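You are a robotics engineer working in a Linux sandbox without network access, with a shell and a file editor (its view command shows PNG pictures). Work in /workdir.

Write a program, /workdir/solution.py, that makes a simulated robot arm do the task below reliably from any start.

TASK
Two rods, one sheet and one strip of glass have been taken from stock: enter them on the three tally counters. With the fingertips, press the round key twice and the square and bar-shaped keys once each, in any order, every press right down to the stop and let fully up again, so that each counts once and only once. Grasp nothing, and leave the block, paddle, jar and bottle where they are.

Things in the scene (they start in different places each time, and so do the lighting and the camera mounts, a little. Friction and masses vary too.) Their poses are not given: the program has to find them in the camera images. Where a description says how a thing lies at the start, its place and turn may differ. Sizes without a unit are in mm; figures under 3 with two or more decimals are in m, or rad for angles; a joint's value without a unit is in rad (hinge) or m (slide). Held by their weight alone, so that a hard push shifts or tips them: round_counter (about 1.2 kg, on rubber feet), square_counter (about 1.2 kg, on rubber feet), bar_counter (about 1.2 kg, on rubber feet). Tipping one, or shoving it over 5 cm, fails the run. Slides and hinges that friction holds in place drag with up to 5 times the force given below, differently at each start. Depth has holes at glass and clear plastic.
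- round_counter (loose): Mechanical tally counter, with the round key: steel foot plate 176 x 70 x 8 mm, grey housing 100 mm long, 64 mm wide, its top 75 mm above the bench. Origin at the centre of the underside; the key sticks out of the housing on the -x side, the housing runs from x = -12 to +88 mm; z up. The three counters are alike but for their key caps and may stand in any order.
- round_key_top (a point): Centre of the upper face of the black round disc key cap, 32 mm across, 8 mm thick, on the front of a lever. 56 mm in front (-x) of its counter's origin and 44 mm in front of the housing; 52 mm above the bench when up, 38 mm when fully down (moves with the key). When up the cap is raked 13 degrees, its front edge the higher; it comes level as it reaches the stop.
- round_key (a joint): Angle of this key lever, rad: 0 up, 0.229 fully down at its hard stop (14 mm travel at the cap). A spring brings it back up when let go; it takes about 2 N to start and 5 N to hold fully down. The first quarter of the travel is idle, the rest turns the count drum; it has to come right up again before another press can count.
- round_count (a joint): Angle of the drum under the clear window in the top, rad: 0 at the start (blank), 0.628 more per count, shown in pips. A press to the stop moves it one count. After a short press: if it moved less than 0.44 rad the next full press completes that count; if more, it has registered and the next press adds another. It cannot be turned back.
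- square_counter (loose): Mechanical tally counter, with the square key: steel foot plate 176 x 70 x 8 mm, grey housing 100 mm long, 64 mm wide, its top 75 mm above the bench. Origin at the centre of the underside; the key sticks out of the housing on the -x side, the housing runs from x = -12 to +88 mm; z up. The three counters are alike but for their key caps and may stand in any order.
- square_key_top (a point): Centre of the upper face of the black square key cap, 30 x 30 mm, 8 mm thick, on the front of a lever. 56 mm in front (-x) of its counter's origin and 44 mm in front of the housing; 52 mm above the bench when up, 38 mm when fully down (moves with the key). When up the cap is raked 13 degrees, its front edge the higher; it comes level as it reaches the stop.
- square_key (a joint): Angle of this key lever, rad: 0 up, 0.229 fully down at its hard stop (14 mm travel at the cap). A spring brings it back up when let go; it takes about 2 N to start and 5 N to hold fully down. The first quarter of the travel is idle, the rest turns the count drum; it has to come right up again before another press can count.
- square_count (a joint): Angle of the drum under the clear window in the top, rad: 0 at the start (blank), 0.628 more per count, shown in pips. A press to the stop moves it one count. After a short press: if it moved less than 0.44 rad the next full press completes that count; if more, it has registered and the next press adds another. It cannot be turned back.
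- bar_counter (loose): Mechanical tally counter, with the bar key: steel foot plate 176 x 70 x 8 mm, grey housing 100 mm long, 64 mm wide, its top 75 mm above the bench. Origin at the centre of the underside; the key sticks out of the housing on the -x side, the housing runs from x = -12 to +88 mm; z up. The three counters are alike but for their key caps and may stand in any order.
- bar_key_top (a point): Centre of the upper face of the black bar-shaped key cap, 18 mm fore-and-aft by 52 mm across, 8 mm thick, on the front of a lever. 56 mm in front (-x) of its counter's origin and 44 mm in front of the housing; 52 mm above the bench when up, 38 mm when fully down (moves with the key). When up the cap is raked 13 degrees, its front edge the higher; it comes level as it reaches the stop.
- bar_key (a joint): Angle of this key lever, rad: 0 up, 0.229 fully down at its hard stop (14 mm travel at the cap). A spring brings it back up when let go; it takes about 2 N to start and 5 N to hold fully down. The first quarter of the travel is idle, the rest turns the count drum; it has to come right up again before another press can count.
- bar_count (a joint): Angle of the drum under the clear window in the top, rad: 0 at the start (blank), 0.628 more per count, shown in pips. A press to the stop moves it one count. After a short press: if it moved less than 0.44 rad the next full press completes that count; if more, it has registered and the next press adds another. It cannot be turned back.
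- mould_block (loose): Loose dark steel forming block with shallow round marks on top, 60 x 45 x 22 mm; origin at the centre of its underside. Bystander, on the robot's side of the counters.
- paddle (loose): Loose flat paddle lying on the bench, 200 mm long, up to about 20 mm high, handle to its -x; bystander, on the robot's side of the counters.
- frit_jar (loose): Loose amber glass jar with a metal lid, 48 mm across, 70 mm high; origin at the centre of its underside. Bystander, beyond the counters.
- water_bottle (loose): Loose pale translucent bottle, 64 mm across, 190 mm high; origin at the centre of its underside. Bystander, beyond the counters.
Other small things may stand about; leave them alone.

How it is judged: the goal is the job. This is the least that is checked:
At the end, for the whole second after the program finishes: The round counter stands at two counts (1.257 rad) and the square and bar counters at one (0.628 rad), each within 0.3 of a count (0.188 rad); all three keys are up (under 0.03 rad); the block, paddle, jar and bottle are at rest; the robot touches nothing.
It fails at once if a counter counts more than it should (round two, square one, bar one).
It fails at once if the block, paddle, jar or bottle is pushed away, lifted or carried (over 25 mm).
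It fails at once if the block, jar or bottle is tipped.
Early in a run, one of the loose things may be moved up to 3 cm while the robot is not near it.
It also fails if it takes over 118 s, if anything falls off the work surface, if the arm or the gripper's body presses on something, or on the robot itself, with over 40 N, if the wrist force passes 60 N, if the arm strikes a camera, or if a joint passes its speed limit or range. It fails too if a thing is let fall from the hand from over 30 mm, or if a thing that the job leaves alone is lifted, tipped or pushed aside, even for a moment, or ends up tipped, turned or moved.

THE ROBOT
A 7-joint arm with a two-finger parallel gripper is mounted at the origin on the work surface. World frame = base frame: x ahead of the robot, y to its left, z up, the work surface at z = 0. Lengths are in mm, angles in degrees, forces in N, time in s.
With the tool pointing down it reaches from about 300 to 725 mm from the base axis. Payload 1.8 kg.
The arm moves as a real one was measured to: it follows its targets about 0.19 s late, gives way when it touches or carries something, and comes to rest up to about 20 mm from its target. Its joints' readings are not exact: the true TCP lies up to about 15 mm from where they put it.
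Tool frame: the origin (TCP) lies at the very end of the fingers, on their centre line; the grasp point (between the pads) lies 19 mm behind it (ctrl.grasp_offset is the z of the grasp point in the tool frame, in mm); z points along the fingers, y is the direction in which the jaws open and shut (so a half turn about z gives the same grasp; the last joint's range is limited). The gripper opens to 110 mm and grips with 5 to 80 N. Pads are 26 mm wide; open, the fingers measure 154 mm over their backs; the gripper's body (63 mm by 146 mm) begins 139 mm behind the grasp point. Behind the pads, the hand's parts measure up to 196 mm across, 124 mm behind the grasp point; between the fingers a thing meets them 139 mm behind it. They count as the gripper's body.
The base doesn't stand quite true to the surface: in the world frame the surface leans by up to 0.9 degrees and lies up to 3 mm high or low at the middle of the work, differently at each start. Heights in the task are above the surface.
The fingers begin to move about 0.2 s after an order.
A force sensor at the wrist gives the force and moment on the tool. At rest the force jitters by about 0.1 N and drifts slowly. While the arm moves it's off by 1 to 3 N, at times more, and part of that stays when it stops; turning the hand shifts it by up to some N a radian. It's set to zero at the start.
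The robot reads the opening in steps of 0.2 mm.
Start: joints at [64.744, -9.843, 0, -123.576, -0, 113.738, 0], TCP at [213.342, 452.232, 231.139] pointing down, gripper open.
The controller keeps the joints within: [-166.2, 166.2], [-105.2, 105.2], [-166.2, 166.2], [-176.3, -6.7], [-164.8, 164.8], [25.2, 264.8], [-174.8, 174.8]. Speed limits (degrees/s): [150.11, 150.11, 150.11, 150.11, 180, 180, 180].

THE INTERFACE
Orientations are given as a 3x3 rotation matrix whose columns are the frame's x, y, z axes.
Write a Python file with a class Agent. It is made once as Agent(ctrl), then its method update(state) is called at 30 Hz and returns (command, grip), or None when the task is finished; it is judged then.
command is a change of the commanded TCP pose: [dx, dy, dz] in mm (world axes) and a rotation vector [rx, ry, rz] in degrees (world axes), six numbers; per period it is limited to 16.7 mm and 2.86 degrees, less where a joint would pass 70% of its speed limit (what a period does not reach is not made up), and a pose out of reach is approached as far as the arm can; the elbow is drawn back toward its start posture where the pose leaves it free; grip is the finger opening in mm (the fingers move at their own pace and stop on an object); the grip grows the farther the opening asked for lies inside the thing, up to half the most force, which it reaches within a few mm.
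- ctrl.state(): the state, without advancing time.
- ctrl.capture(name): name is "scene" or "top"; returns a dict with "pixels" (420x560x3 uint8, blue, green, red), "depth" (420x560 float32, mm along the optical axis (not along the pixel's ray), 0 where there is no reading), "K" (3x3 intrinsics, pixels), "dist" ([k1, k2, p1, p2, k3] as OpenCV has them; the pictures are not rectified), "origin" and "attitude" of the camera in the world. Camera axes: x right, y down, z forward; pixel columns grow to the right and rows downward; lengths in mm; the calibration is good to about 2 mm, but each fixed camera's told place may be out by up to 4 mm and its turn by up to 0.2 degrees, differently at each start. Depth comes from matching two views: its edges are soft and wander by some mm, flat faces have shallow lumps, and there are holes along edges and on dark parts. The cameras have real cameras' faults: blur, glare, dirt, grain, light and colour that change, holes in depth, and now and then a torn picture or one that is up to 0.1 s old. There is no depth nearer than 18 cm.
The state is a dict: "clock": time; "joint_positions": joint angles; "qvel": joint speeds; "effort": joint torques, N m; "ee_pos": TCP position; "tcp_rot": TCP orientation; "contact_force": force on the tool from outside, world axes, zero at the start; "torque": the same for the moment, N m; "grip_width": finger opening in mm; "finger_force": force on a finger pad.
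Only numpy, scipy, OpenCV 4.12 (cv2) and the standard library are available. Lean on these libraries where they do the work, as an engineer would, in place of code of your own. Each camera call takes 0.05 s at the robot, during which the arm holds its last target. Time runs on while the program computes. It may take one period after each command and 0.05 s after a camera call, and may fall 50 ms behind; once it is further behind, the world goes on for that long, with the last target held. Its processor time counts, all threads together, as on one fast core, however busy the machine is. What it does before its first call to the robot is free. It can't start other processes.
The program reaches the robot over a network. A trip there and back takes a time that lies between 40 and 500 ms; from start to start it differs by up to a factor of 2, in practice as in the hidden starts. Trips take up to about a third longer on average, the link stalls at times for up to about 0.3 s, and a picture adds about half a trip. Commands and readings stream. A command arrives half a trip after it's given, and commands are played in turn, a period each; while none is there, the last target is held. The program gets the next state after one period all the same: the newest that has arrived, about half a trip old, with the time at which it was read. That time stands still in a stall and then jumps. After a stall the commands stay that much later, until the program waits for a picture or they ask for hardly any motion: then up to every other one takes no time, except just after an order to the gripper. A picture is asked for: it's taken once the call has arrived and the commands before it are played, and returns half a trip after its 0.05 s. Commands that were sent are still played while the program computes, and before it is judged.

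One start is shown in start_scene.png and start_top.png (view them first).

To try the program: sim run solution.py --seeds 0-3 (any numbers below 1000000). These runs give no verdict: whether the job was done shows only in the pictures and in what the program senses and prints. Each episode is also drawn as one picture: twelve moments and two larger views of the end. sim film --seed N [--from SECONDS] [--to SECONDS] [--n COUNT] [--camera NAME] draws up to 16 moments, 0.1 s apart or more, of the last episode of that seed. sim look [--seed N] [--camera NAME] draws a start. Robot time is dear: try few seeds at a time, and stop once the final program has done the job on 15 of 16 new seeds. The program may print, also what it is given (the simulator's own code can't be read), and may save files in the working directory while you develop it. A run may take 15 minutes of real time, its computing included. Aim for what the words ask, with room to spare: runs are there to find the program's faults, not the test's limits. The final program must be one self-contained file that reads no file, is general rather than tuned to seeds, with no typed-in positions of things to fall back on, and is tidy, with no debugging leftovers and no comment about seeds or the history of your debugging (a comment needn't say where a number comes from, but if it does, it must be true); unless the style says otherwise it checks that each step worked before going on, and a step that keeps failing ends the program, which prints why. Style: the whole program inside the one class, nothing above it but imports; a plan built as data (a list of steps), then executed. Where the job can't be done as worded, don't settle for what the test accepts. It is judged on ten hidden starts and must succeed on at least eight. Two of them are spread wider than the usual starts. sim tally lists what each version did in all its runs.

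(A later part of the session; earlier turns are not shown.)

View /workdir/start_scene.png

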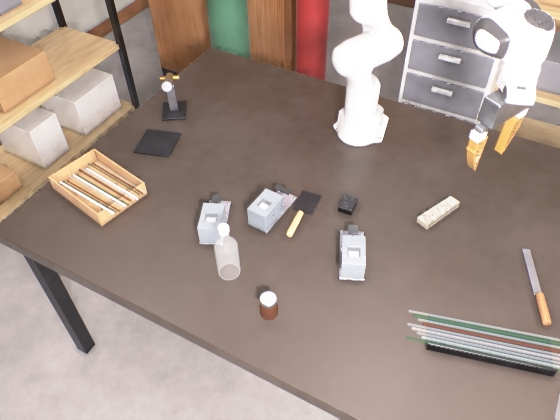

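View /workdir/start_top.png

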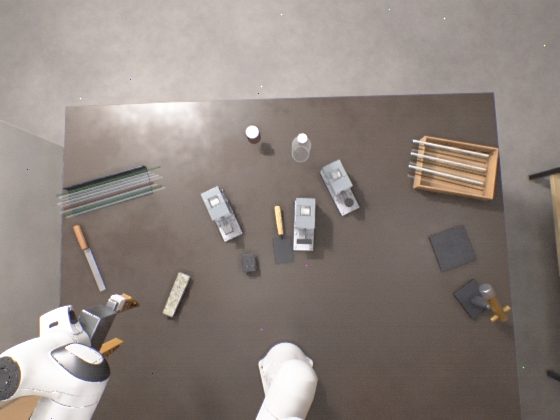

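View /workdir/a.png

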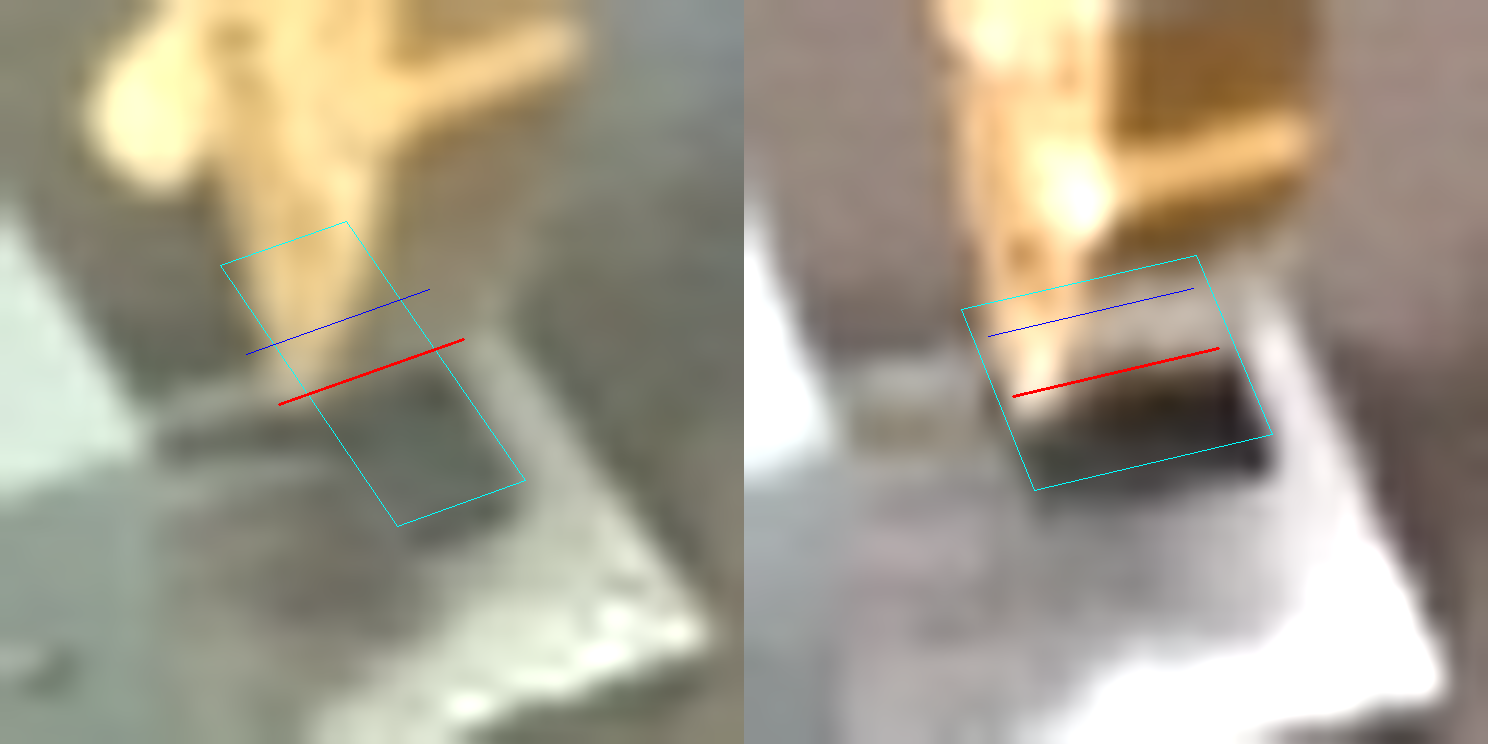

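```bash
cd /workdir; awk 'length>120' solution.py; md5sum solution.py; for r in 300-303 304-307 308-311 312-315; do sim run solution.py --seeds $r > g$r.log 2>&1; [ $(grep -c Done g$r.log) = 4 ] || break; done; cat g3*.log | grep -v "release\|drawn\|printed"
```

```text
c80a632d9e6799b17e9df28af9fbc63e  solution.py
seed 300: ran (81.11 s, 1.33 s of it while the program computed)
  peaks (forces smoothed over 0.04 s; joint_speed as a share of its limit): {'wrist_N': 22.46, 'joint_speed': 0.33}
      4.9 s  survey: bar (491, -321), square (486, -67), round (483, 261); caps told apart by a margin of 0.93
     11.3 s  look round: key [3.  0.4] mm from where it was last seen, fingertips [-5.9  1.1] mm off
     17.6 s  gauge round: the height reads 4.9 mm high, fingertips [-10.4  -0.1] mm off
     28.9 s  press round: on the stop with 12.2 N, 12.2 mm down under load, -1.6 mm from the expected height
     39.5 s  press round: on the stop with 12.3 N, 12.4 mm down under load, -0.0 mm from the expected height
     49.3 s  look square: key [ 3.4 -0.2] mm from where it was last seen, fingertips [-3.9  5.9] mm off
     59.0 s  press square: on the stop with 14.0 N, 12.4 mm down under load, -1.0 mm from the expected height
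     66.9 s  look bar: key [2.8 1.2] mm from where it was last seen, fingertips [0.6 9.9] mm off
     76.3 s  press bar: on the stop with 13.5 N, 12.2 mm down under load, -0.2 mm from the expected height
seed 301: ran (73.3 s, 1.52 s of it while the program computed)
  peaks (forces smoothed over 0.04 s; joint_speed as a share of its limit): {'wrist_N': 21.46, 'joint_speed': 0.37}
      3.6 s  survey: bar (515, 198), round (625, -199), square (589, -53); caps told apart by a margin of 0.91
      9.5 s  look bar: key [6.9 9.8] mm from where it was last seen, fingertips [-2.2  7.8] mm off
     15.8 s  gauge bar: the height reads 4.0 mm high, fingertips [-6.   6.6] mm off
     27.5 s  press bar: on the stop with 15.3 N, 12.5 mm down under load, -2.1 mm from the expected height
     34.7 s  look square: key [ 5.  11.9] mm from where it was last seen, fingertips [-3.  11.2] mm off
     42.7 s  press square: on the stop with 12.8 N, 12.9 mm down under load, -0.0 mm from the expected height
     50.0 s  look round: key [ 3.9 11. ] mm from where it was last seen, fingertips [-0.7 14.3] mm off
     58.2 s  press round: on the stop with 12.3 N, 13.2 mm down under load, -0.2 mm from the expected height
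     68.7 s  press round: on the stop with 12.0 N, 13.2 mm down under load, +0.1 mm from the expected height
seed 302: ran (74.23 s, 1.37 s of it while the program computed)
  peaks (forces smoothed over 0.04 s; joint_speed as a share of its limit): {'wrist_N': 18.55, 'joint_speed': 0.29}
      4.4 s  survey: square (492, 337), bar (520, -133), round (518, 47); caps told apart by a margin of 0.87
     10.3 s  look square: key [1.1 5.2] mm from where it was last seen, fingertips [-3.5  2.8] mm off
     16.5 s  gauge square: the height reads 5.0 mm high, fingertips [-8.   1.8] mm off
     27.7 s  press square: on the stop with 13.2 N, 12.7 mm down under load, -1.7 mm from the expected height
     35.5 s  look round: key [1.7 4.3] mm from where it was last seen, fingertips [-5.1  7.1] mm off
     43.5 s  press round: on the stop with 12.3 N, 12.4 mm down under load, -0.7 mm from the expected height
     54.0 s  press round: on the stop with 12.1 N, 12.5 mm down under load, -0.0 mm from the expected height
     61.7 s  look bar: key [0.6 5.3] mm from where it was last seen, fingertips [-2.5 10.4] mm off
     69.5 s  press bar: on the stop with 12.1 N, 12.1 mm down under load, -0.3 mm from the expected height
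seed 303: ran (78.5 s, 1.51 s of it while the program computed)
  peaks (forces smoothed over 0.04 s; joint_speed as a share of its limit): {'wrist_N': 19.26, 'joint_speed': 0.36}
      3.5 s  survey: bar (540, 253), square (672, -79), round (462, -392); caps told apart by a margin of 0.97
     10.2 s  look bar: key [-3.8 -2.3] mm from where it was last seen, fingertips [-8.5 -1.3] mm off
     16.4 s  gauge bar: the height reads 4.0 mm high, fingertips [-12.1  -2.2] mm off
     27.5 s  press bar: on the stop with 12.6 N, 12.3 mm down under load, -1.6 mm from the expected height
     35.4 s  look square: key [-2.9 -4.3] mm from where it was last seen, fingertips [-7.4  3.2] mm off
     45.2 s  press square: on the stop with 12.3 N, 13.1 mm down under load, -0.0 mm from the expected height
     53.0 s  look round: key [-2.7 -5.3] mm from where it was last seen, fingertips [-9.2  0.9] mm off
     63.0 s  press round: on the stop with 14.5 N, 12.8 mm down under load, -1.1 mm from the expected height
     73.9 s  press round: on the stop with 14.3 N, 13.5 mm down under load, +0.1 mm from the expected height
4 run
seed 304: ran (75.24 s, 1.23 s of it while the program computed)
  peaks (forces smoothed over 0.04 s; joint_speed as a share of its limit): {'wrist_N': 19.04, 'joint_speed': 0.36}
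      3.6 s  survey: bar (561, 252), round (515, 86), square (556, -260); caps told apart by a margin of 0.89
     11.8 s  look bar: key [-1.8 -8.7] mm from where it was last seen, fingertips [-6.7 -3.2] mm off
     17.8 s  gauge bar: the height reads 6.2 mm high, fingertips [-12.1  -4.6] mm off
     29.0 s  press bar: on the stop with 12.1 N, 12.1 mm down under load, -1.6 mm from the expected height
     36.2 s  look round: key [ -0.3 -10.1] mm from where it was last seen, fingertips [-10.1  -3.2] mm off
     43.9 s  press round: on the stop with 14.0 N, 12.7 mm down under load, -0.4 mm from the expected height
     54.4 s  press round: on the stop with 13.5 N, 12.9 mm down under load, -0.0 mm from the expected height
     61.9 s  look square: key [ -1.9 -11.4] mm from where it was last seen, fingertips [-4.3  0.3] mm off
     70.7 s  press square: on the stop with 13.2 N, 13.1 mm down under load, +0.7 mm from the expected height
seed 305: ran (75.58 s, 1.35 s of it while the program computed)
  peaks (forces smoothed over 0.04 s; joint_speed as a share of its limit): {'wrist_N': 18.47, 'joint_speed': 0.42}
      3.5 s  survey: bar (500, 327), square (505, -191), round (581, -58); caps told apart by a margin of 0.62
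      9.1 s  look bar: key [ 1.9 -2.3] mm from where it was last seen, fingertips [-6.5  3.5] mm off
     15.4 s  gauge bar: the height reads 3.3 mm high, fingertips [-9.6  2.9] mm off
     26.7 s  press bar: on the stop with 14.1 N, 12.5 mm down under load, -1.9 mm from the expected height
     34.3 s  look round: key [ 2.6 -0.1] mm from where it was last seen, fingertips [-4.7  9.2] mm off
     44.8 s  press round: on the stop with 12.5 N, 12.3 mm down under load, +0.9 mm from the expected height
     56.5 s  press round: on the stop with 12.5 N, 13.1 mm down under load, -0.0 mm from the expected height
     63.4 s  look square: key [ 4.6 -1.1] mm from where it was last seen, fingertips [-1.5 11.8] mm off
     71.0 s  press square: on the stop with 12.0 N, 12.5 mm down under load, +0.0 mm from the expected height
seed 306: ran (71.43 s, 1.44 s of it while the program computed)
  peaks (forces smoothed over 0.04 s; joint_speed as a share of its limit): {'wrist_N': 20.8, 'joint_speed': 0.38}
      3.3 s  survey: square (544, -10), round (511, 188), bar (460, -191); caps told apart by a margin of 1.08
      9.0 s  look round: key [ 1.8 -9.1] mm from where it was last seen, fingertips [-3.6 -2. ] mm off
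     14.8 s  gauge round: the height reads 7.8 mm high, fingertips [-10.6  -4.5] mm off
     24.5 s  press round: on the stop with 13.2 N, 12.5 mm down under load, -1.4 mm from the expected height
     34.9 s  press round: on the stop with 12.6 N, 12.7 mm down under load, +0.0 mm from the expected height
     41.5 s  look square: key [ 0.  -7.8] mm from where it was last seen, fingertips [-7.6 -1.3] mm off
     50.2 s  press square: on the stop with 15.1 N, 13.0 mm down under load, -0.1 mm from the expected height
     57.8 s  look bar: key [-1.8 -9.3] mm from where it was last seen, fingertips [-3.8  1.1] mm off
     66.9 s  press bar: on the stop with 14.1 N, 12.5 mm down under load, -0.0 mm from the expected height
seed 307: ran (77.89 s, 1.26 s of it while the program computed)
  peaks (forces smoothed over 0.04 s; joint_speed as a share of its limit): {'wrist_N': 17.35, 'joint_speed': 0.22}
      4.2 s  survey: bar (538, 299), round (608, -265), square (623, 62); caps told apart by a margin of 0.76
     10.2 s  look bar: key [-2.3 -3. ] mm from where it was last seen, fingertips [-9.   3.9] mm off
     16.6 s  gauge bar: the height reads 5.3 mm high, fingertips [-13.8   2.7] mm off
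     27.8 s  press bar: on the stop with 12.1 N, 12.4 mm down under load, -1.5 mm from the expected height
     35.5 s  look square: key [-1.2 -1.6] mm from where it was last seen, fingertips [-9.2  8.6] mm off
     43.3 s  press square: on the stop with 12.1 N, 12.6 mm down under load, +0.6 mm from the expected height
     52.7 s  look round: key [-0.4 -2.1] mm from where it was last seen, fingertips [-4.1 12.5] mm off
     62.3 s  press round: on the stop with 12.6 N, 13.2 mm down under load, +1.1 mm from the expected height
     73.2 s  press round: on the stop with 12.4 N, 13.2 mm down under load, -0.0 mm from the expected height
4 run
seed 308: ran (80.13 s, 1.38 s of it while the program computed)
  peaks (forces smoothed over 0.04 s; joint_speed as a share of its limit): {'wrist_N': 19.85, 'joint_speed': 0.37}
      4.9 s  survey: bar (534, -16), square (521, -155), round (615, 186); caps told apart by a margin of 0.86
     13.4 s  look round: key [10.3  2.4] mm from where it was last seen, fingertips [0.4 5. ] mm off
     20.2 s  gauge round: the height reads 2.7 mm high, fingertips [-1.7  4.2] mm off
     32.2 s  press round: on the stop with 14.2 N, 12.8 mm down under load, -1.6 mm from the expected height
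     43.6 s  press round: on the stop with 13.9 N, 13.3 mm down under load, +0.1 mm from the expected height
     51.9 s  look bar: key [11.2  3. ] mm from where it was last seen, fingertips [2.9 8.6] mm off
     60.0 s  press bar: on the stop with 13.2 N, 12.3 mm down under load, -0.4 mm from the expected height
     67.7 s  look square: key [11.9  3.2] mm from where it was last seen, fingertips [ 6. 12.] mm off
     75.4 s  press square: on the stop with 12.4 N, 12.8 mm down under load, +0.5 mm from the expected height
seed 309: ran (81.39 s, 1.36 s of it while the program computed)
  peaks (forces smoothed over 0.04 s; joint_speed as a share of its limit): {'wrist_N': 18.83, 'joint_speed': 0.26}
      4.2 s  survey: round (649, 91), bar (471, 278), square (633, -235); caps told apart by a margin of 0.97
     10.4 s  look bar: key [3.3 3.4] mm from where it was last seen, fingertips [0.7 1.4] mm off
     16.5 s  gauge bar: the height reads 4.5 mm high, fingertips [-3.6  0.5] mm off
     27.6 s  press bar: on the stop with 12.0 N, 12.0 mm down under load, -1.5 mm from the expected height
     35.2 s  look round: key [3.8 4.2] mm from where it was last seen, fingertips [-0.8  5.7] mm off
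     46.4 s  press round: on the stop with 14.8 N, 12.5 mm down under load, -0.1 mm from the expected height
     60.0 s  press round: on the stop with 14.0 N, 14.0 mm down under load, -0.1 mm from the expected height
     68.2 s  look square: key [3.9 3.4] mm from where it was last seen, fingertips [4.3 9.8] mm off
     76.7 s  press square: on the stop with 12.2 N, 12.8 mm down under load, -0.3 mm from the expected height
seed 310: ran (73.67 s, 1.32 s of it while the program computed)
  peaks (forces smoothed over 0.04 s; joint_speed as a share of its limit): {'wrist_N': 17.05, 'joint_speed': 0.36}
      3.3 s  survey: bar (483, 92), round (478, 302), square (581, -198); caps told apart by a margin of 1.03
      9.1 s  look round: key [-6.5 -1.7] mm from where it was last seen, fingertips [-11.8  -3.4] mm off
     15.3 s  gauge round: the height reads 3.5 mm high, fingertips [-15.2  -4.3] mm off
     26.2 s  press round: on the stop with 12.3 N, 12.3 mm down under load, -1.3 mm from the expected height
     36.6 s  press round: on the stop with 12.1 N, 12.4 mm down under load, +0.1 mm from the expected height
     43.3 s  look bar: key [-5.7 -4.4] mm from where it was last seen, fingertips [-13.8  -1.7] mm off
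     52.1 s  press bar: on the stop with 12.5 N, 12.3 mm down under load, -0.8 mm from the expected height
     59.5 s  look square: key [-6.5 -4.4] mm from where it was last seen, fingertips [-6.6  5.2] mm off
     69.1 s  press square: on the stop with 12.1 N, 13.4 mm down under load, +0.7 mm from the expected height
seed 311: ran (76.37 s, 1.27 s of it while the program computed)
  peaks (forces smoothed over 0.04 s; joint_speed as a share of its limit): {'wrist_N': 19.52, 'joint_speed': 0.25}
      3.7 s  survey: round (574, 284), bar (632, -25), square (474, -247); caps told apart by a margin of 0.78
      9.7 s  look round: key [-0.4 -0.6] mm from where it was last seen, fingertips [-3.7  4.3] mm off
     15.6 s  gauge round: the height reads 6.2 mm high, fingertips [-9.   2.9] mm off
     26.8 s  press round: on the stop with 12.4 N, 12.8 mm down under load, -1.5 mm from the expected height
     37.4 s  press round: on the stop with 12.2 N, 12.6 mm down under load, +0.1 mm from the expected height
     45.3 s  look bar: key [-0.2  0.7] mm from where it was last seen, fingertips [-4.6  7.9] mm off
     55.4 s  press bar: on the stop with 12.3 N, 12.5 mm down under load, -0.7 mm from the expected height
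     62.5 s  look square: key [-1.1  0.9] mm from where it was last seen, fingertips [-2.9  8.1] mm off
     71.8 s  press square: on the stop with 14.1 N, 12.5 mm down under load, -0.4 mm from the expected height
4 run
seed 312: ran (69.68 s, 1.07 s of it while the program computed)
  peaks (forces smoothed over 0.04 s; joint_speed as a share of its limit): {'wrist_N': 19.59, 'joint_speed': 0.25}
      3.0 s  survey: square (544, -177), bar (541, 190), round (466, 61); caps told apart by a margin of 0.82
      8.5 s  look bar: key [2.4 5.6] mm from where it was last seen, fingertips [-10.8   5.5] mm off
     14.7 s  gauge bar: the height reads 4.7 mm high, fingertips [-15.    4.1] mm off
     25.6 s  press bar: on the stop with 12.2 N, 12.3 mm down under load, -1.8 mm from the expected height
     32.1 s  look round: key [0.1 4.8] mm from where it was last seen, fingertips [-11.8   6.3] mm off
     39.7 s  press round: on the stop with 13.8 N, 12.9 mm down under load, -0.9 mm from the expected height
     50.0 s  press round: on the stop with 13.9 N, 13.9 mm down under load, -0.1 mm from the expected height
     56.6 s  look square: key [1.9 5.1] mm from where it was last seen, fingertips [-7.8 10.7] mm off
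     65.2 s  press square: on the stop with 13.4 N, 13.1 mm down under load, +0.5 mm from the expected height
seed 313: ran (81.66 s, 1.02 s of it while the program computed)
  peaks (forces smoothed over 0.04 s; joint_speed as a share of its limit): {'wrist_N': 20.58, 'joint_speed': 0.31}
      4.9 s  survey: bar (512, -270), square (641, -85), round (526, 230); caps told apart by a margin of 0.92
     11.8 s  look round: key [ 1.8 -5.7] mm from where it was last seen, fingertips [-8.1  0.8] mm off
     18.5 s  gauge round: the height reads 0.9 mm high, fingertips [-8.9  0.5] mm off
     30.0 s  press round: on the stop with 14.4 N, 12.6 mm down under load, -1.6 mm from the expected height
     41.1 s  press round: on the stop with 14.1 N, 13.1 mm down under load, +0.0 mm from the expected height
     49.8 s  look square: key [ 0.1 -6.9] mm from where it was last seen, fingertips [-5.3  6.5] mm off
     59.9 s  press square: on the stop with 12.2 N, 12.7 mm down under load, +1.2 mm from the expected height
     68.0 s  look bar: key [-1.4 -7. ] mm from where it was last seen, fingertips [-4.9  5.7] mm off
     76.9 s  press bar: on the stop with 14.8 N, 12.5 mm down under load, -0.6 mm from the expected height
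seed 314: ran (78.38 s, 1.63 s of it while the program computed)
  peaks (forces smoothed over 0.04 s; joint_speed as a share of its limit): {'wrist_N': 19.99, 'joint_speed': 0.33}
      4.3 s  survey: round (572, -207), bar (660, -27), square (534, 173); caps told apart by a margin of 1.19
     11.4 s  look square: key [4.5 2.1] mm from where it was last seen, fingertips [-5.5  4.6] mm off
     17.8 s  gauge square: the height reads 3.3 mm high, fingertips [-8.3  3.7] mm off
     29.2 s  press square: on the stop with 14.4 N, 12.6 mm down under load, -1.9 mm from the expected height
     37.0 s  look bar: key [4.2 2.4] mm from where it was last seen, fingertips [-6.4  8.5] mm off
     46.6 s  press bar: on the stop with 12.2 N, 12.1 mm down under load, +1.2 mm from the expected height
     54.5 s  look round: key [4.6 1.6] mm from where it was last seen, fingertips [-4.6  9.2] mm off
     62.9 s  press round: on the stop with 13.2 N, 12.1 mm down under load, -0.3 mm from the expected height
     73.7 s  press round: on the stop with 13.2 N, 13.1 mm down under load, -0.0 mm from the expected height
seed 315: ran (80.81 s, 1.03 s of it while the program computed)
  peaks (forces smoothed over 0.04 s; joint_speed as a share of its limit): {'wrist_N': 19.69, 'joint_speed': 0.41}
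      4.5 s  survey: bar (522, 106), round (539, 344), square (630, -212); caps told apart by a margin of 0.93
     11.1 s  look round: key [4.8 3.7] mm from where it was last seen, fingertips [-4.4  4.6] mm off
     17.1 s  gauge round: the height reads 7.3 mm high, fingertips [-10.9   3.5] mm off
     28.8 s  press round: on the stop with 14.1 N, 12.5 mm down under load, -1.8 mm from the expected height
     40.0 s  press round: on the stop with 14.6 N, 13.0 mm down under load, -0.1 mm from the expected height
     48.0 s  look bar: key [4.  4.7] mm from where it was last seen, fingertips [-8.7  6.9] mm off
     57.1 s  press bar: on the stop with 12.0 N, 12.2 mm down under load, -1.1 mm from the expected height
     66.6 s  look square: key [3.3 4.8] mm from where it was last seen, fingertips [-4.9 11.5] mm off
     76.1 s  press square: on the stop with 12.0 N, 13.0 mm down under load, +0.9 mm from the expected height
4 run
```

```bash
cd /workdir; for s in $(seq 300 315); do sim film --seed $s --from 0 --to 0 --n 1 --camera top | awk -v s=$s '{print s,$2}'; done > tops.txt; cat > t15.py <<'E'
import cv2,glob,re,numpy as np
log=''.join(open(f).read() for f in sorted(glob.glob('g3*.log')));S=re.findall(r'survey: (.*);',log);T=[];Dd=[]
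for l,s in zip(open('tops.txt'),S):
    seed,f=l.split();I=cv2.imread(f)[:450,:600]
    P=sorted(((int(y),int(x),n) for n,x,y in re.findall(r'(\w+) \((-?\d+), (-?\d+)\)',s)),reverse=True)
    I=cv2.resize(I[175:285,170:440],None,fx=3.4,fy=3.4,interpolation=cv2.INTER_CUBIC)
    I=np.uint8(255*(I/255)**.7);cv2.putText(I,seed+' '+' '.join(p[2] for p in P),(5,360),0,.9,(0,0,255),2);T.append(I)
    F=cv2.imread(glob.glob('pics/film_*_%s.png'%seed)[0]).astype(np.float32);a,b=F[:225,:300],F[450:675,900:];b*=a.mean((0,1))/b.mean((0,1))
    Dd.append(cv2.resize(np.uint8(np.clip(a*.35+abs(a-b).max(-1,keepdims=True)*[0,0,3],0,255)),None,fx=1.5,fy=1.5))
for k in(0,1):cv2.imwrite('ab'[k]+'.png',np.vstack([np.hstack(T[i:i+2]) for i in range(8*k,8*k+8,2)]))
cv2.imwrite('c.png',np.vstack([np.hstack(Dd[i:i+4]) for i in range(0,16,4)]))
E
python3 t15.py; sim tally
```

View /workdir/a.png

View /workdir/b.png

View /workdir/c.png

```text
version 1, grab.py: 4 runs, on seeds 0-3; peak wrist force 0 N, highest fall 0 mm, largest shift of a thing to be left alone 0 mm
version 2, exp1.py: 1 runs, on seeds 0; peak wrist force 17 N, highest fall 0 mm, largest shift of a thing to be left alone 0 mm
version 3, grab.py: 12 runs, on seeds 4-15; peak wrist force 0 N, highest fall 0 mm, largest shift of a thing to be left alone 0 mm
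version 4, dev.py: 4 runs, on seeds 1,8,10,14; peak wrist force 19 N, highest fall 0 mm, largest shift of a thing to be left alone 0 mm
version 5, dev.py: 4 runs, on seeds 100-103; peak wrist force 20 N, highest fall 0 mm, largest shift of a thing to be left alone 0 mm
version 6, dev.py: 1 runs, on seeds 101; peak wrist force 18 N, highest fall 0 mm, largest shift of a thing to be left alone 0 mm
version 7, solution.py: 16 runs, on seeds 200-215; peak wrist force 20 N, highest fall 0 mm, largest shift of a thing to be left alone 0 mm
version 8, dev.py: 1 runs, on seeds 215; peak wrist force 18 N, highest fall 0 mm, largest shift of a thing to be left alone 0 mm
version 9, dev.py: 2 runs, on seeds 13,215; peak wrist force 20 N, highest fall 0 mm, largest shift of a thing to be left alone 0 mm
version 10, cal.py: 3 runs, on seeds 13,102,215; peak wrist force 2 N, highest fall 0 mm, largest shift of a thing to be left alone 0 mm
version 11, dev.py: 2 runs, on seeds 13,215; peak wrist force 19 N, highest fall 0 mm, largest shift of a thing to be left alone 0 mm
version 12, solution.py as it stands: 16 runs, on seeds 300-315; peak wrist force 22 N, highest fall 0 mm, largest shift of a thing to be left alone 0 mm
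```

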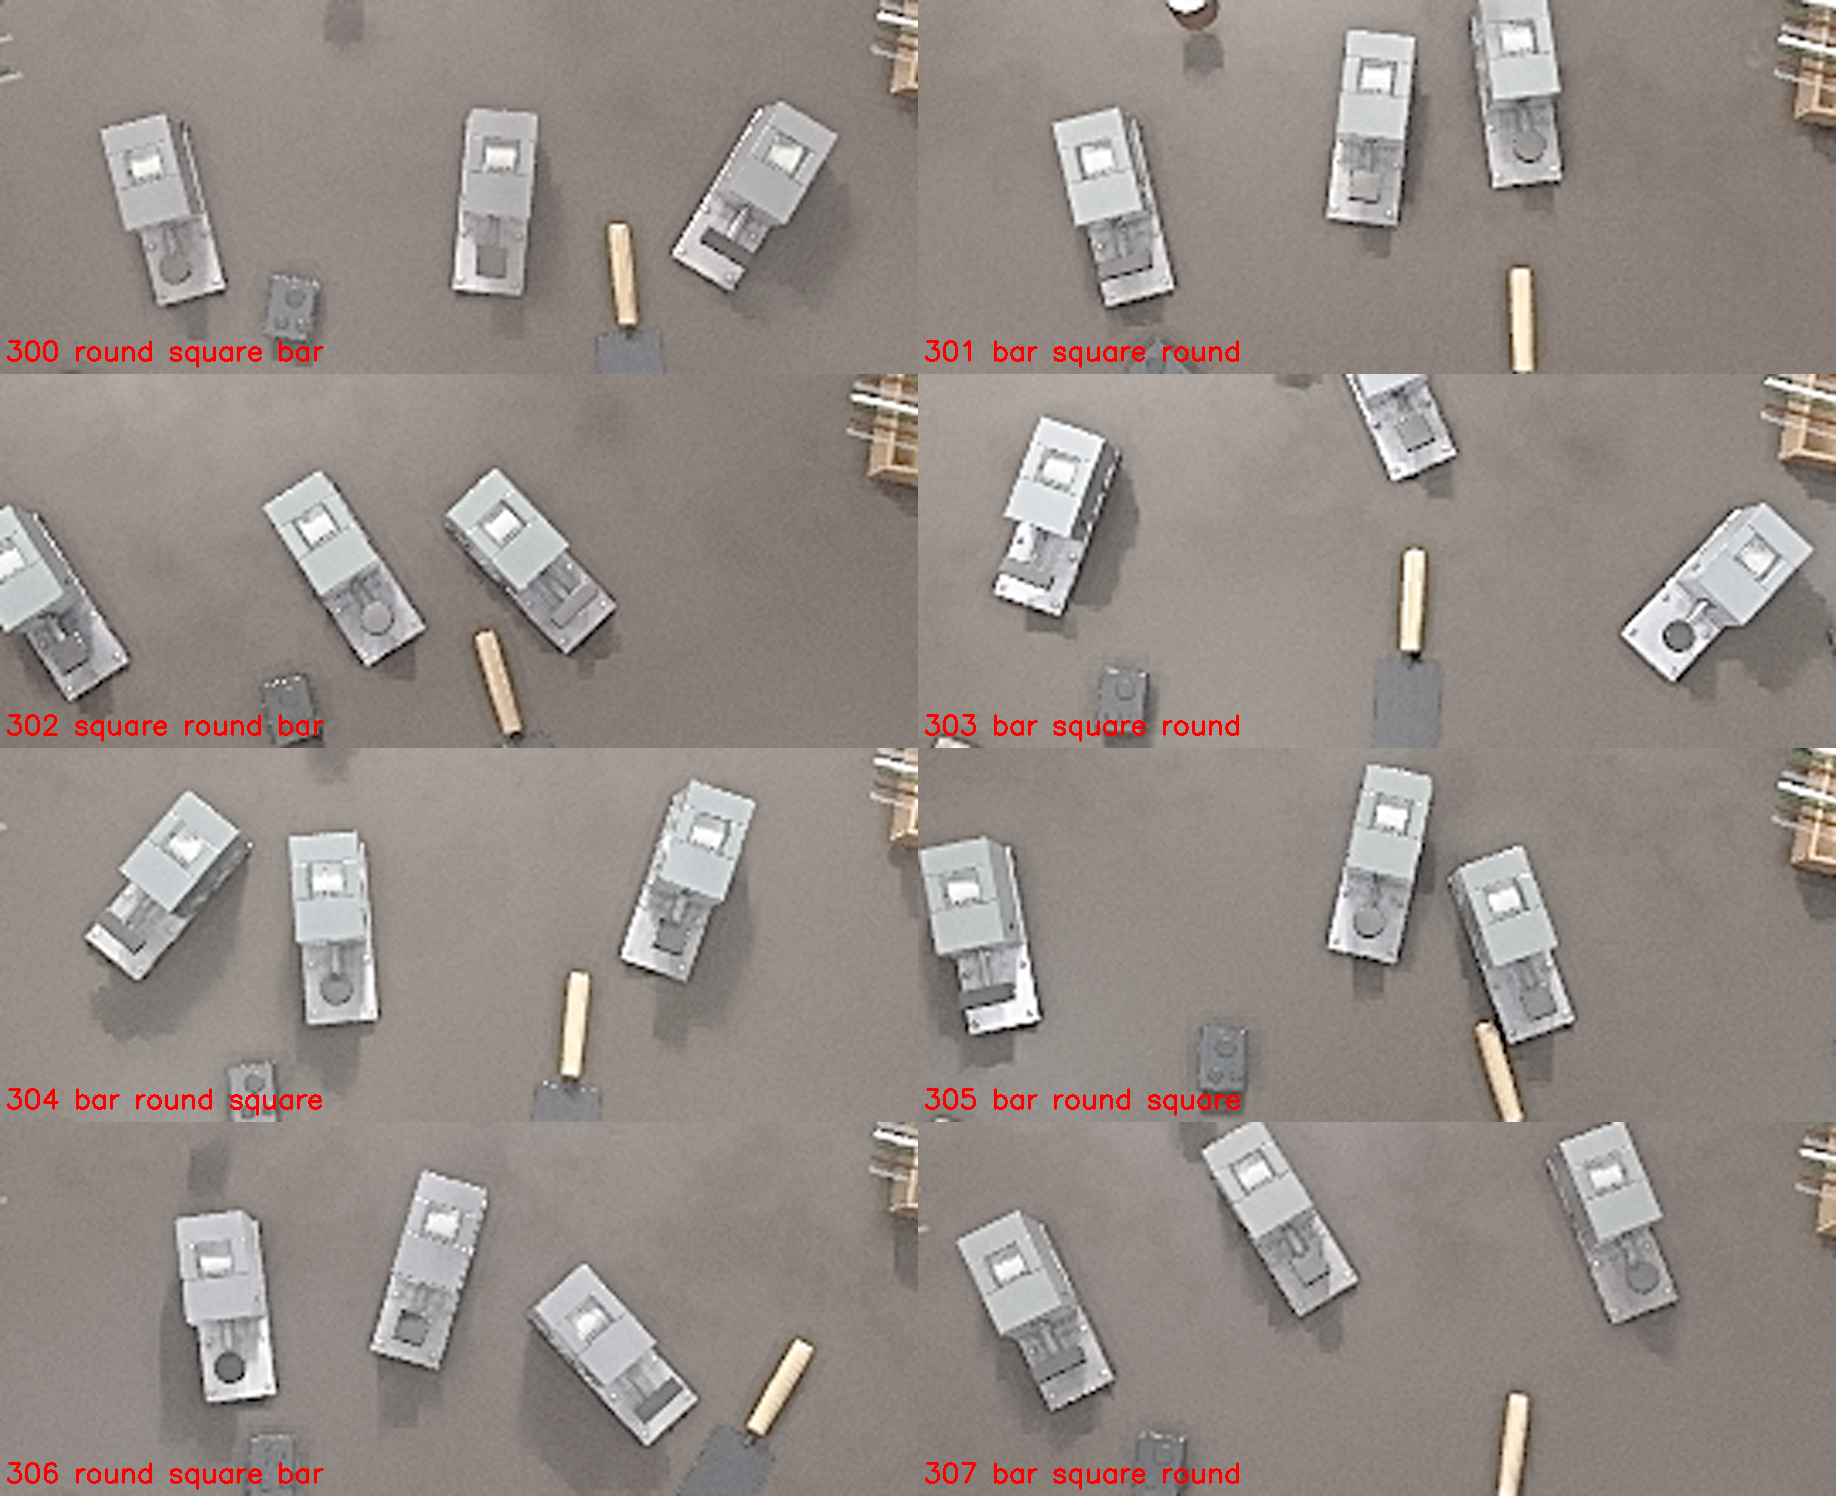

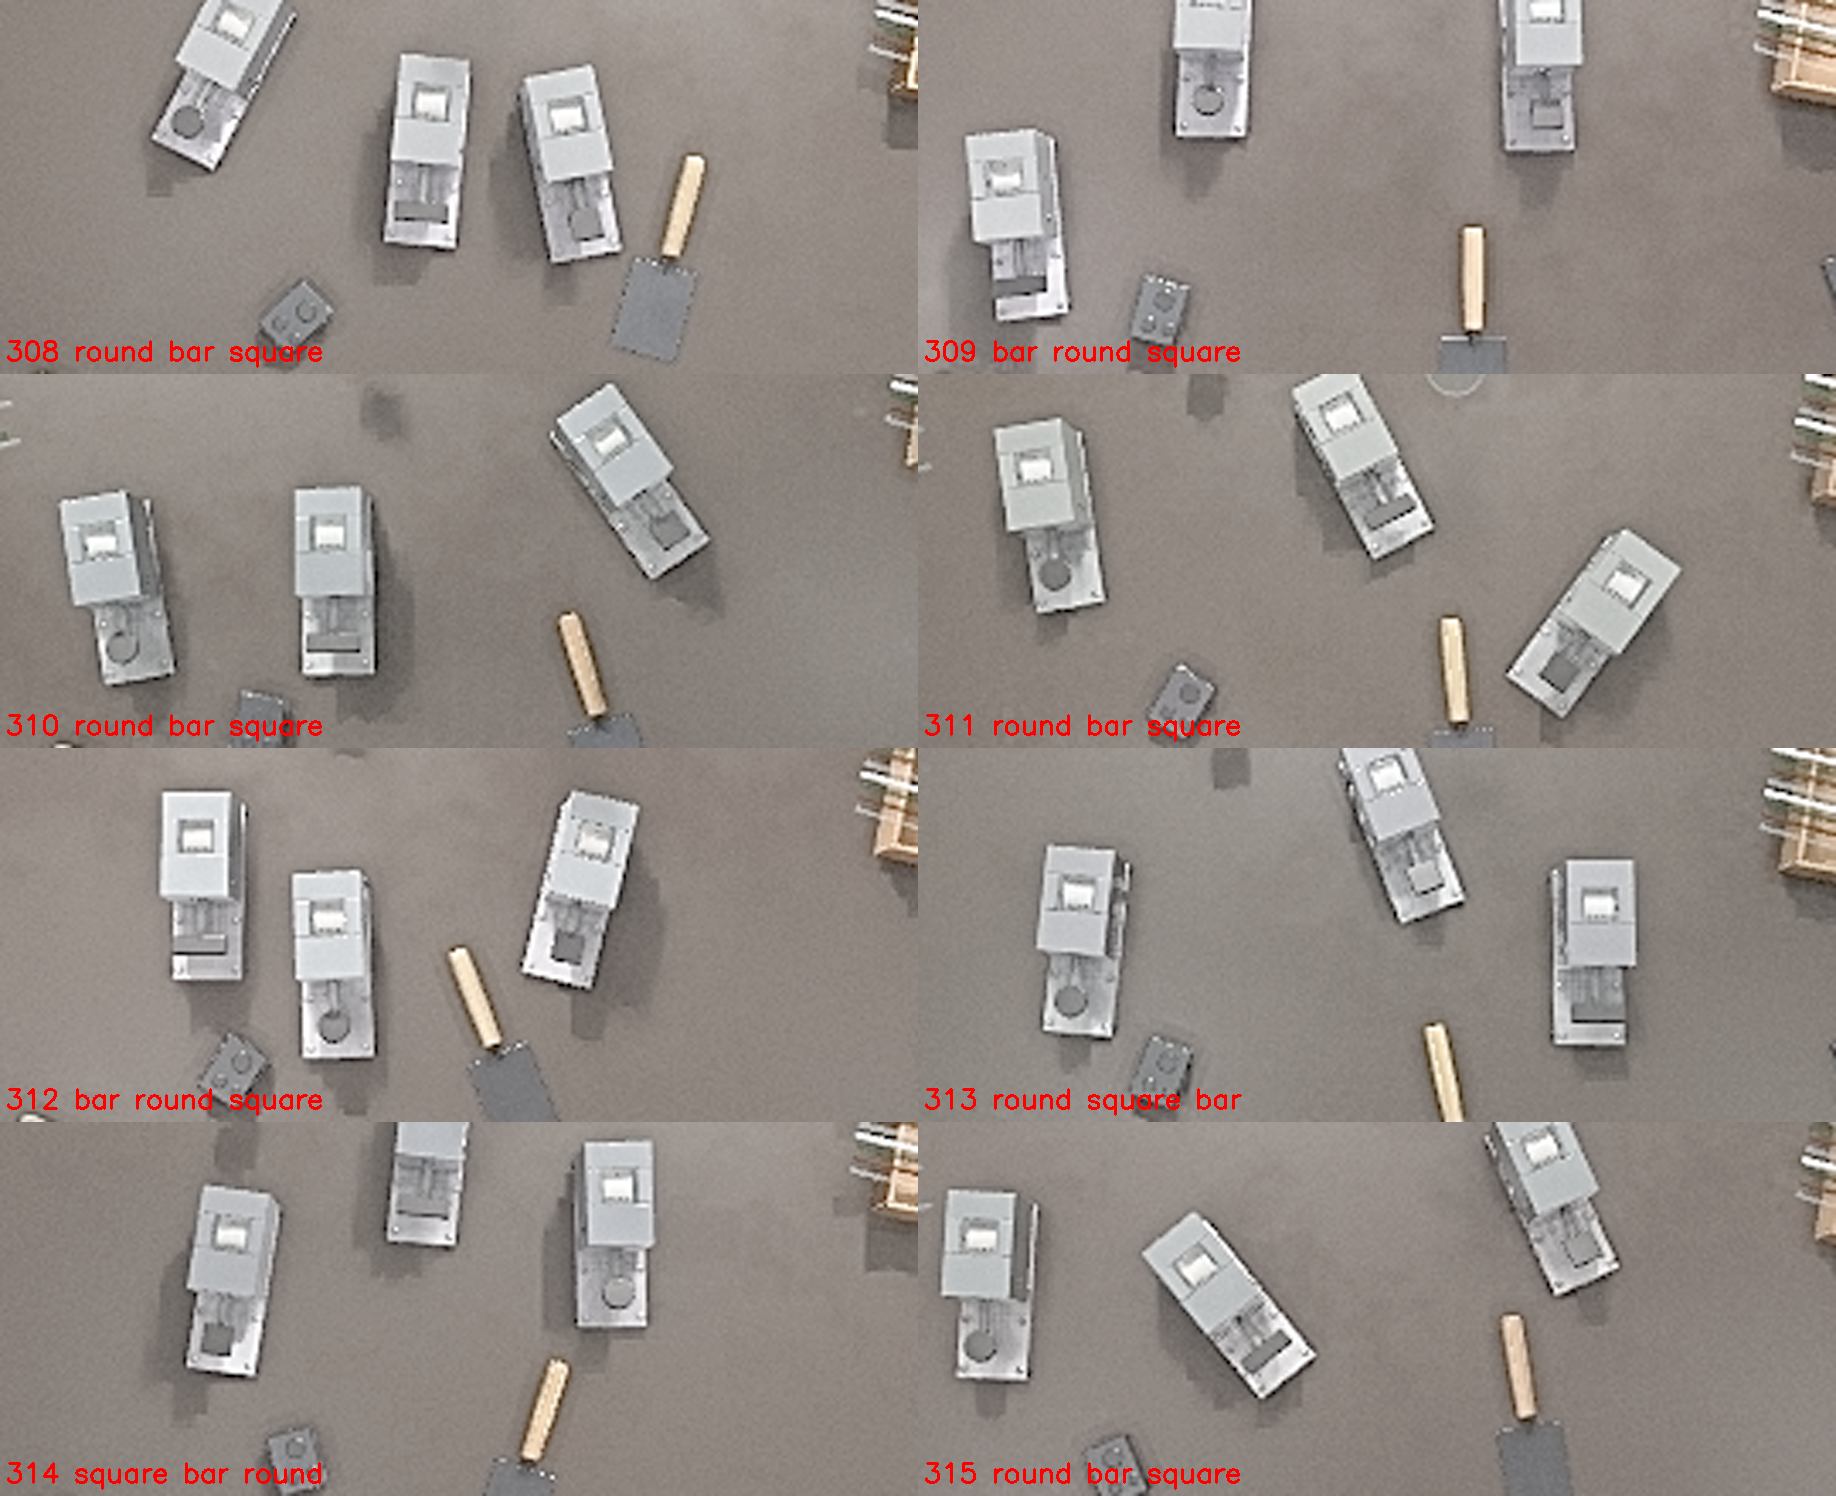

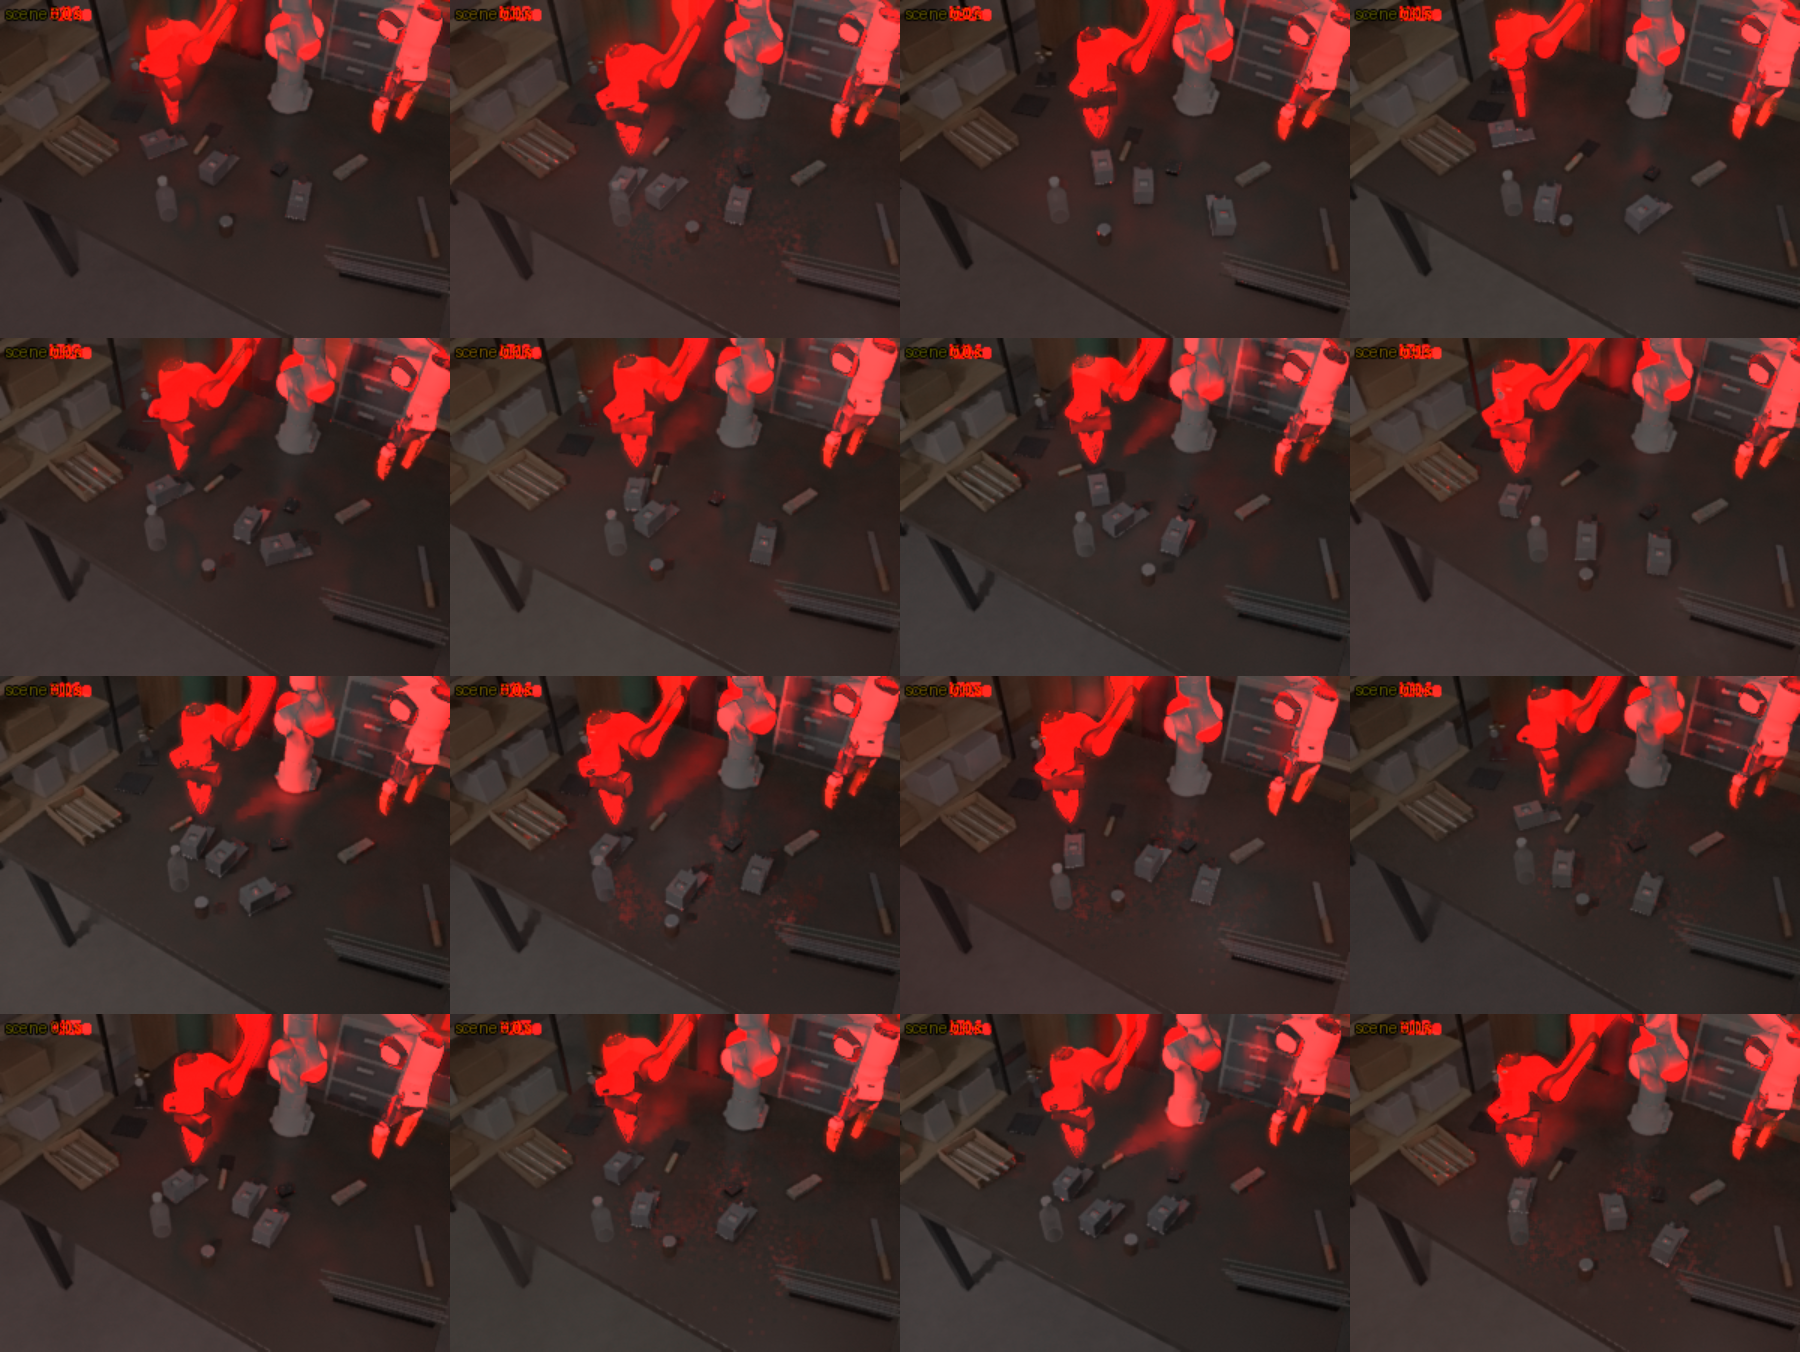

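```bash
cd /workdir; mkdir -p scratch; for f in *; do case $f in solution.py|scratch|pics|start_*.png) ;; *) mv $f scratch/;; esac; done; md5sum solution.py; ls; grep -n "seed\|dbg\|open(" solution.py; sed -n 1,58p solution.py
```

```text
c80a632d9e6799b17e9df28af9fbc63e  solution.py
pics
scratch
solution.py
start_scene.png
start_top.png
import itertools

import cv2
import numpy as np
from scipy import ndimage, optimize
from scipy.spatial.transform import Rotation


class Agent:
    """Enters counts on three tally counters by pressing their keys with the closed fingertips.

    Both cameras survey the counters and tell the key caps apart. Over each key the scene camera
    sees the fingertips and the counter in the same picture, which cancels the errors of the camera
    and of the joint readings; one touch on a housing supplies the height that a single view lacks.
    A press is done when the force climbs steeply with the fingertips at the height of the stop.

    Lengths are in mm and forces in N. A counter's pose is (x, y, yaw in rad); heights are above the bench.
    """

    # The job
    PRESSES = {"round": 2, "square": 1, "bar": 1}

    # A counter, in its own frame
    LID_X, LID_HALF, LID_Z = 38.0, (50.0, 32.0), 75.0
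    WINDOW_X, WINDOW_HALF = 46.0, (18.0, 18.0)
    FOOT_HALF, FOOT_Z = (88.0, 35.0), 8.0
    KEY_X, KEY_UP_Z, KEY_DOWN_Z, KEY_RAKE = -56.0, 52.0, 38.0, 0.229
    CAP_HALF = {"round": (16.0, 16.0), "square": (15.0, 15.0), "bar": (9.0, 26.0)}
    GAUGE_X = 8.0  # solid part of the lid, in front of the window

    # The closed fingers' wedge as it shows in pictures: (distance behind the tip, half thickness), and half its width
    WEDGE, WEDGE_HALF_WIDTH = ((0.0, 2.0), (15.0, 12.7), (40.0, 24.1), (75.0, 36.1)), 13.0

    # Motion
    RATE = 30.0
    TRAVEL_Z, KEY_CLEAR_Z = 120.0, 75.0
    TRAVEL_SPEED, NEAR_SPEED, PUSH_SPEED = 200.0, 60.0, 12.0  # mm/s
    TURN_SPEED = 30.0  # degrees/s
    DRIFT_GAIN = 0.7  # 1/s, sideways correction during a descent
    REPLY_TIME = 0.8  # s from a command until the readings begin to show it

    # Contact
    FIRM_RISE, FIRM_TRAVEL = 6.0, 2.0  # a hard stop: the force rises this much within this travel
    TOUCH_FORCE, STOP_FORCE, MAX_FORCE = 2.5, 12.0, 28.0
    STOP_TOLERANCE = 7.0
    HEIGHT_DOUBT = 22.0  # how far off the height readings may be before the first touch

    # Vision
    SEARCH_RADIUS = 850.0  # about the robot's base, for a lid whose key is within reach
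    SHIFT_RADIUS = 55.0  # about a lid's last place, in case the counter has been moved
    SIGHTING_TURN = np.radians(25.0)  # the most that the wedge's face is turned from the camera
    SIGHTING_SIDESTEPS = (0.0, 25.0, -25.0, 50.0, -50.0, 75.0, -75.0)  # across the line of sight, nearest first
    MIN_HOUSING_SCORE, MIN_CAP_MARGIN, MIN_FINGER_SCORE = 0.48, 0.15, 2.5

    TRIES = 3

    class Failed(Exception):
        """A step did not work, and it is safe to try it again."""
```

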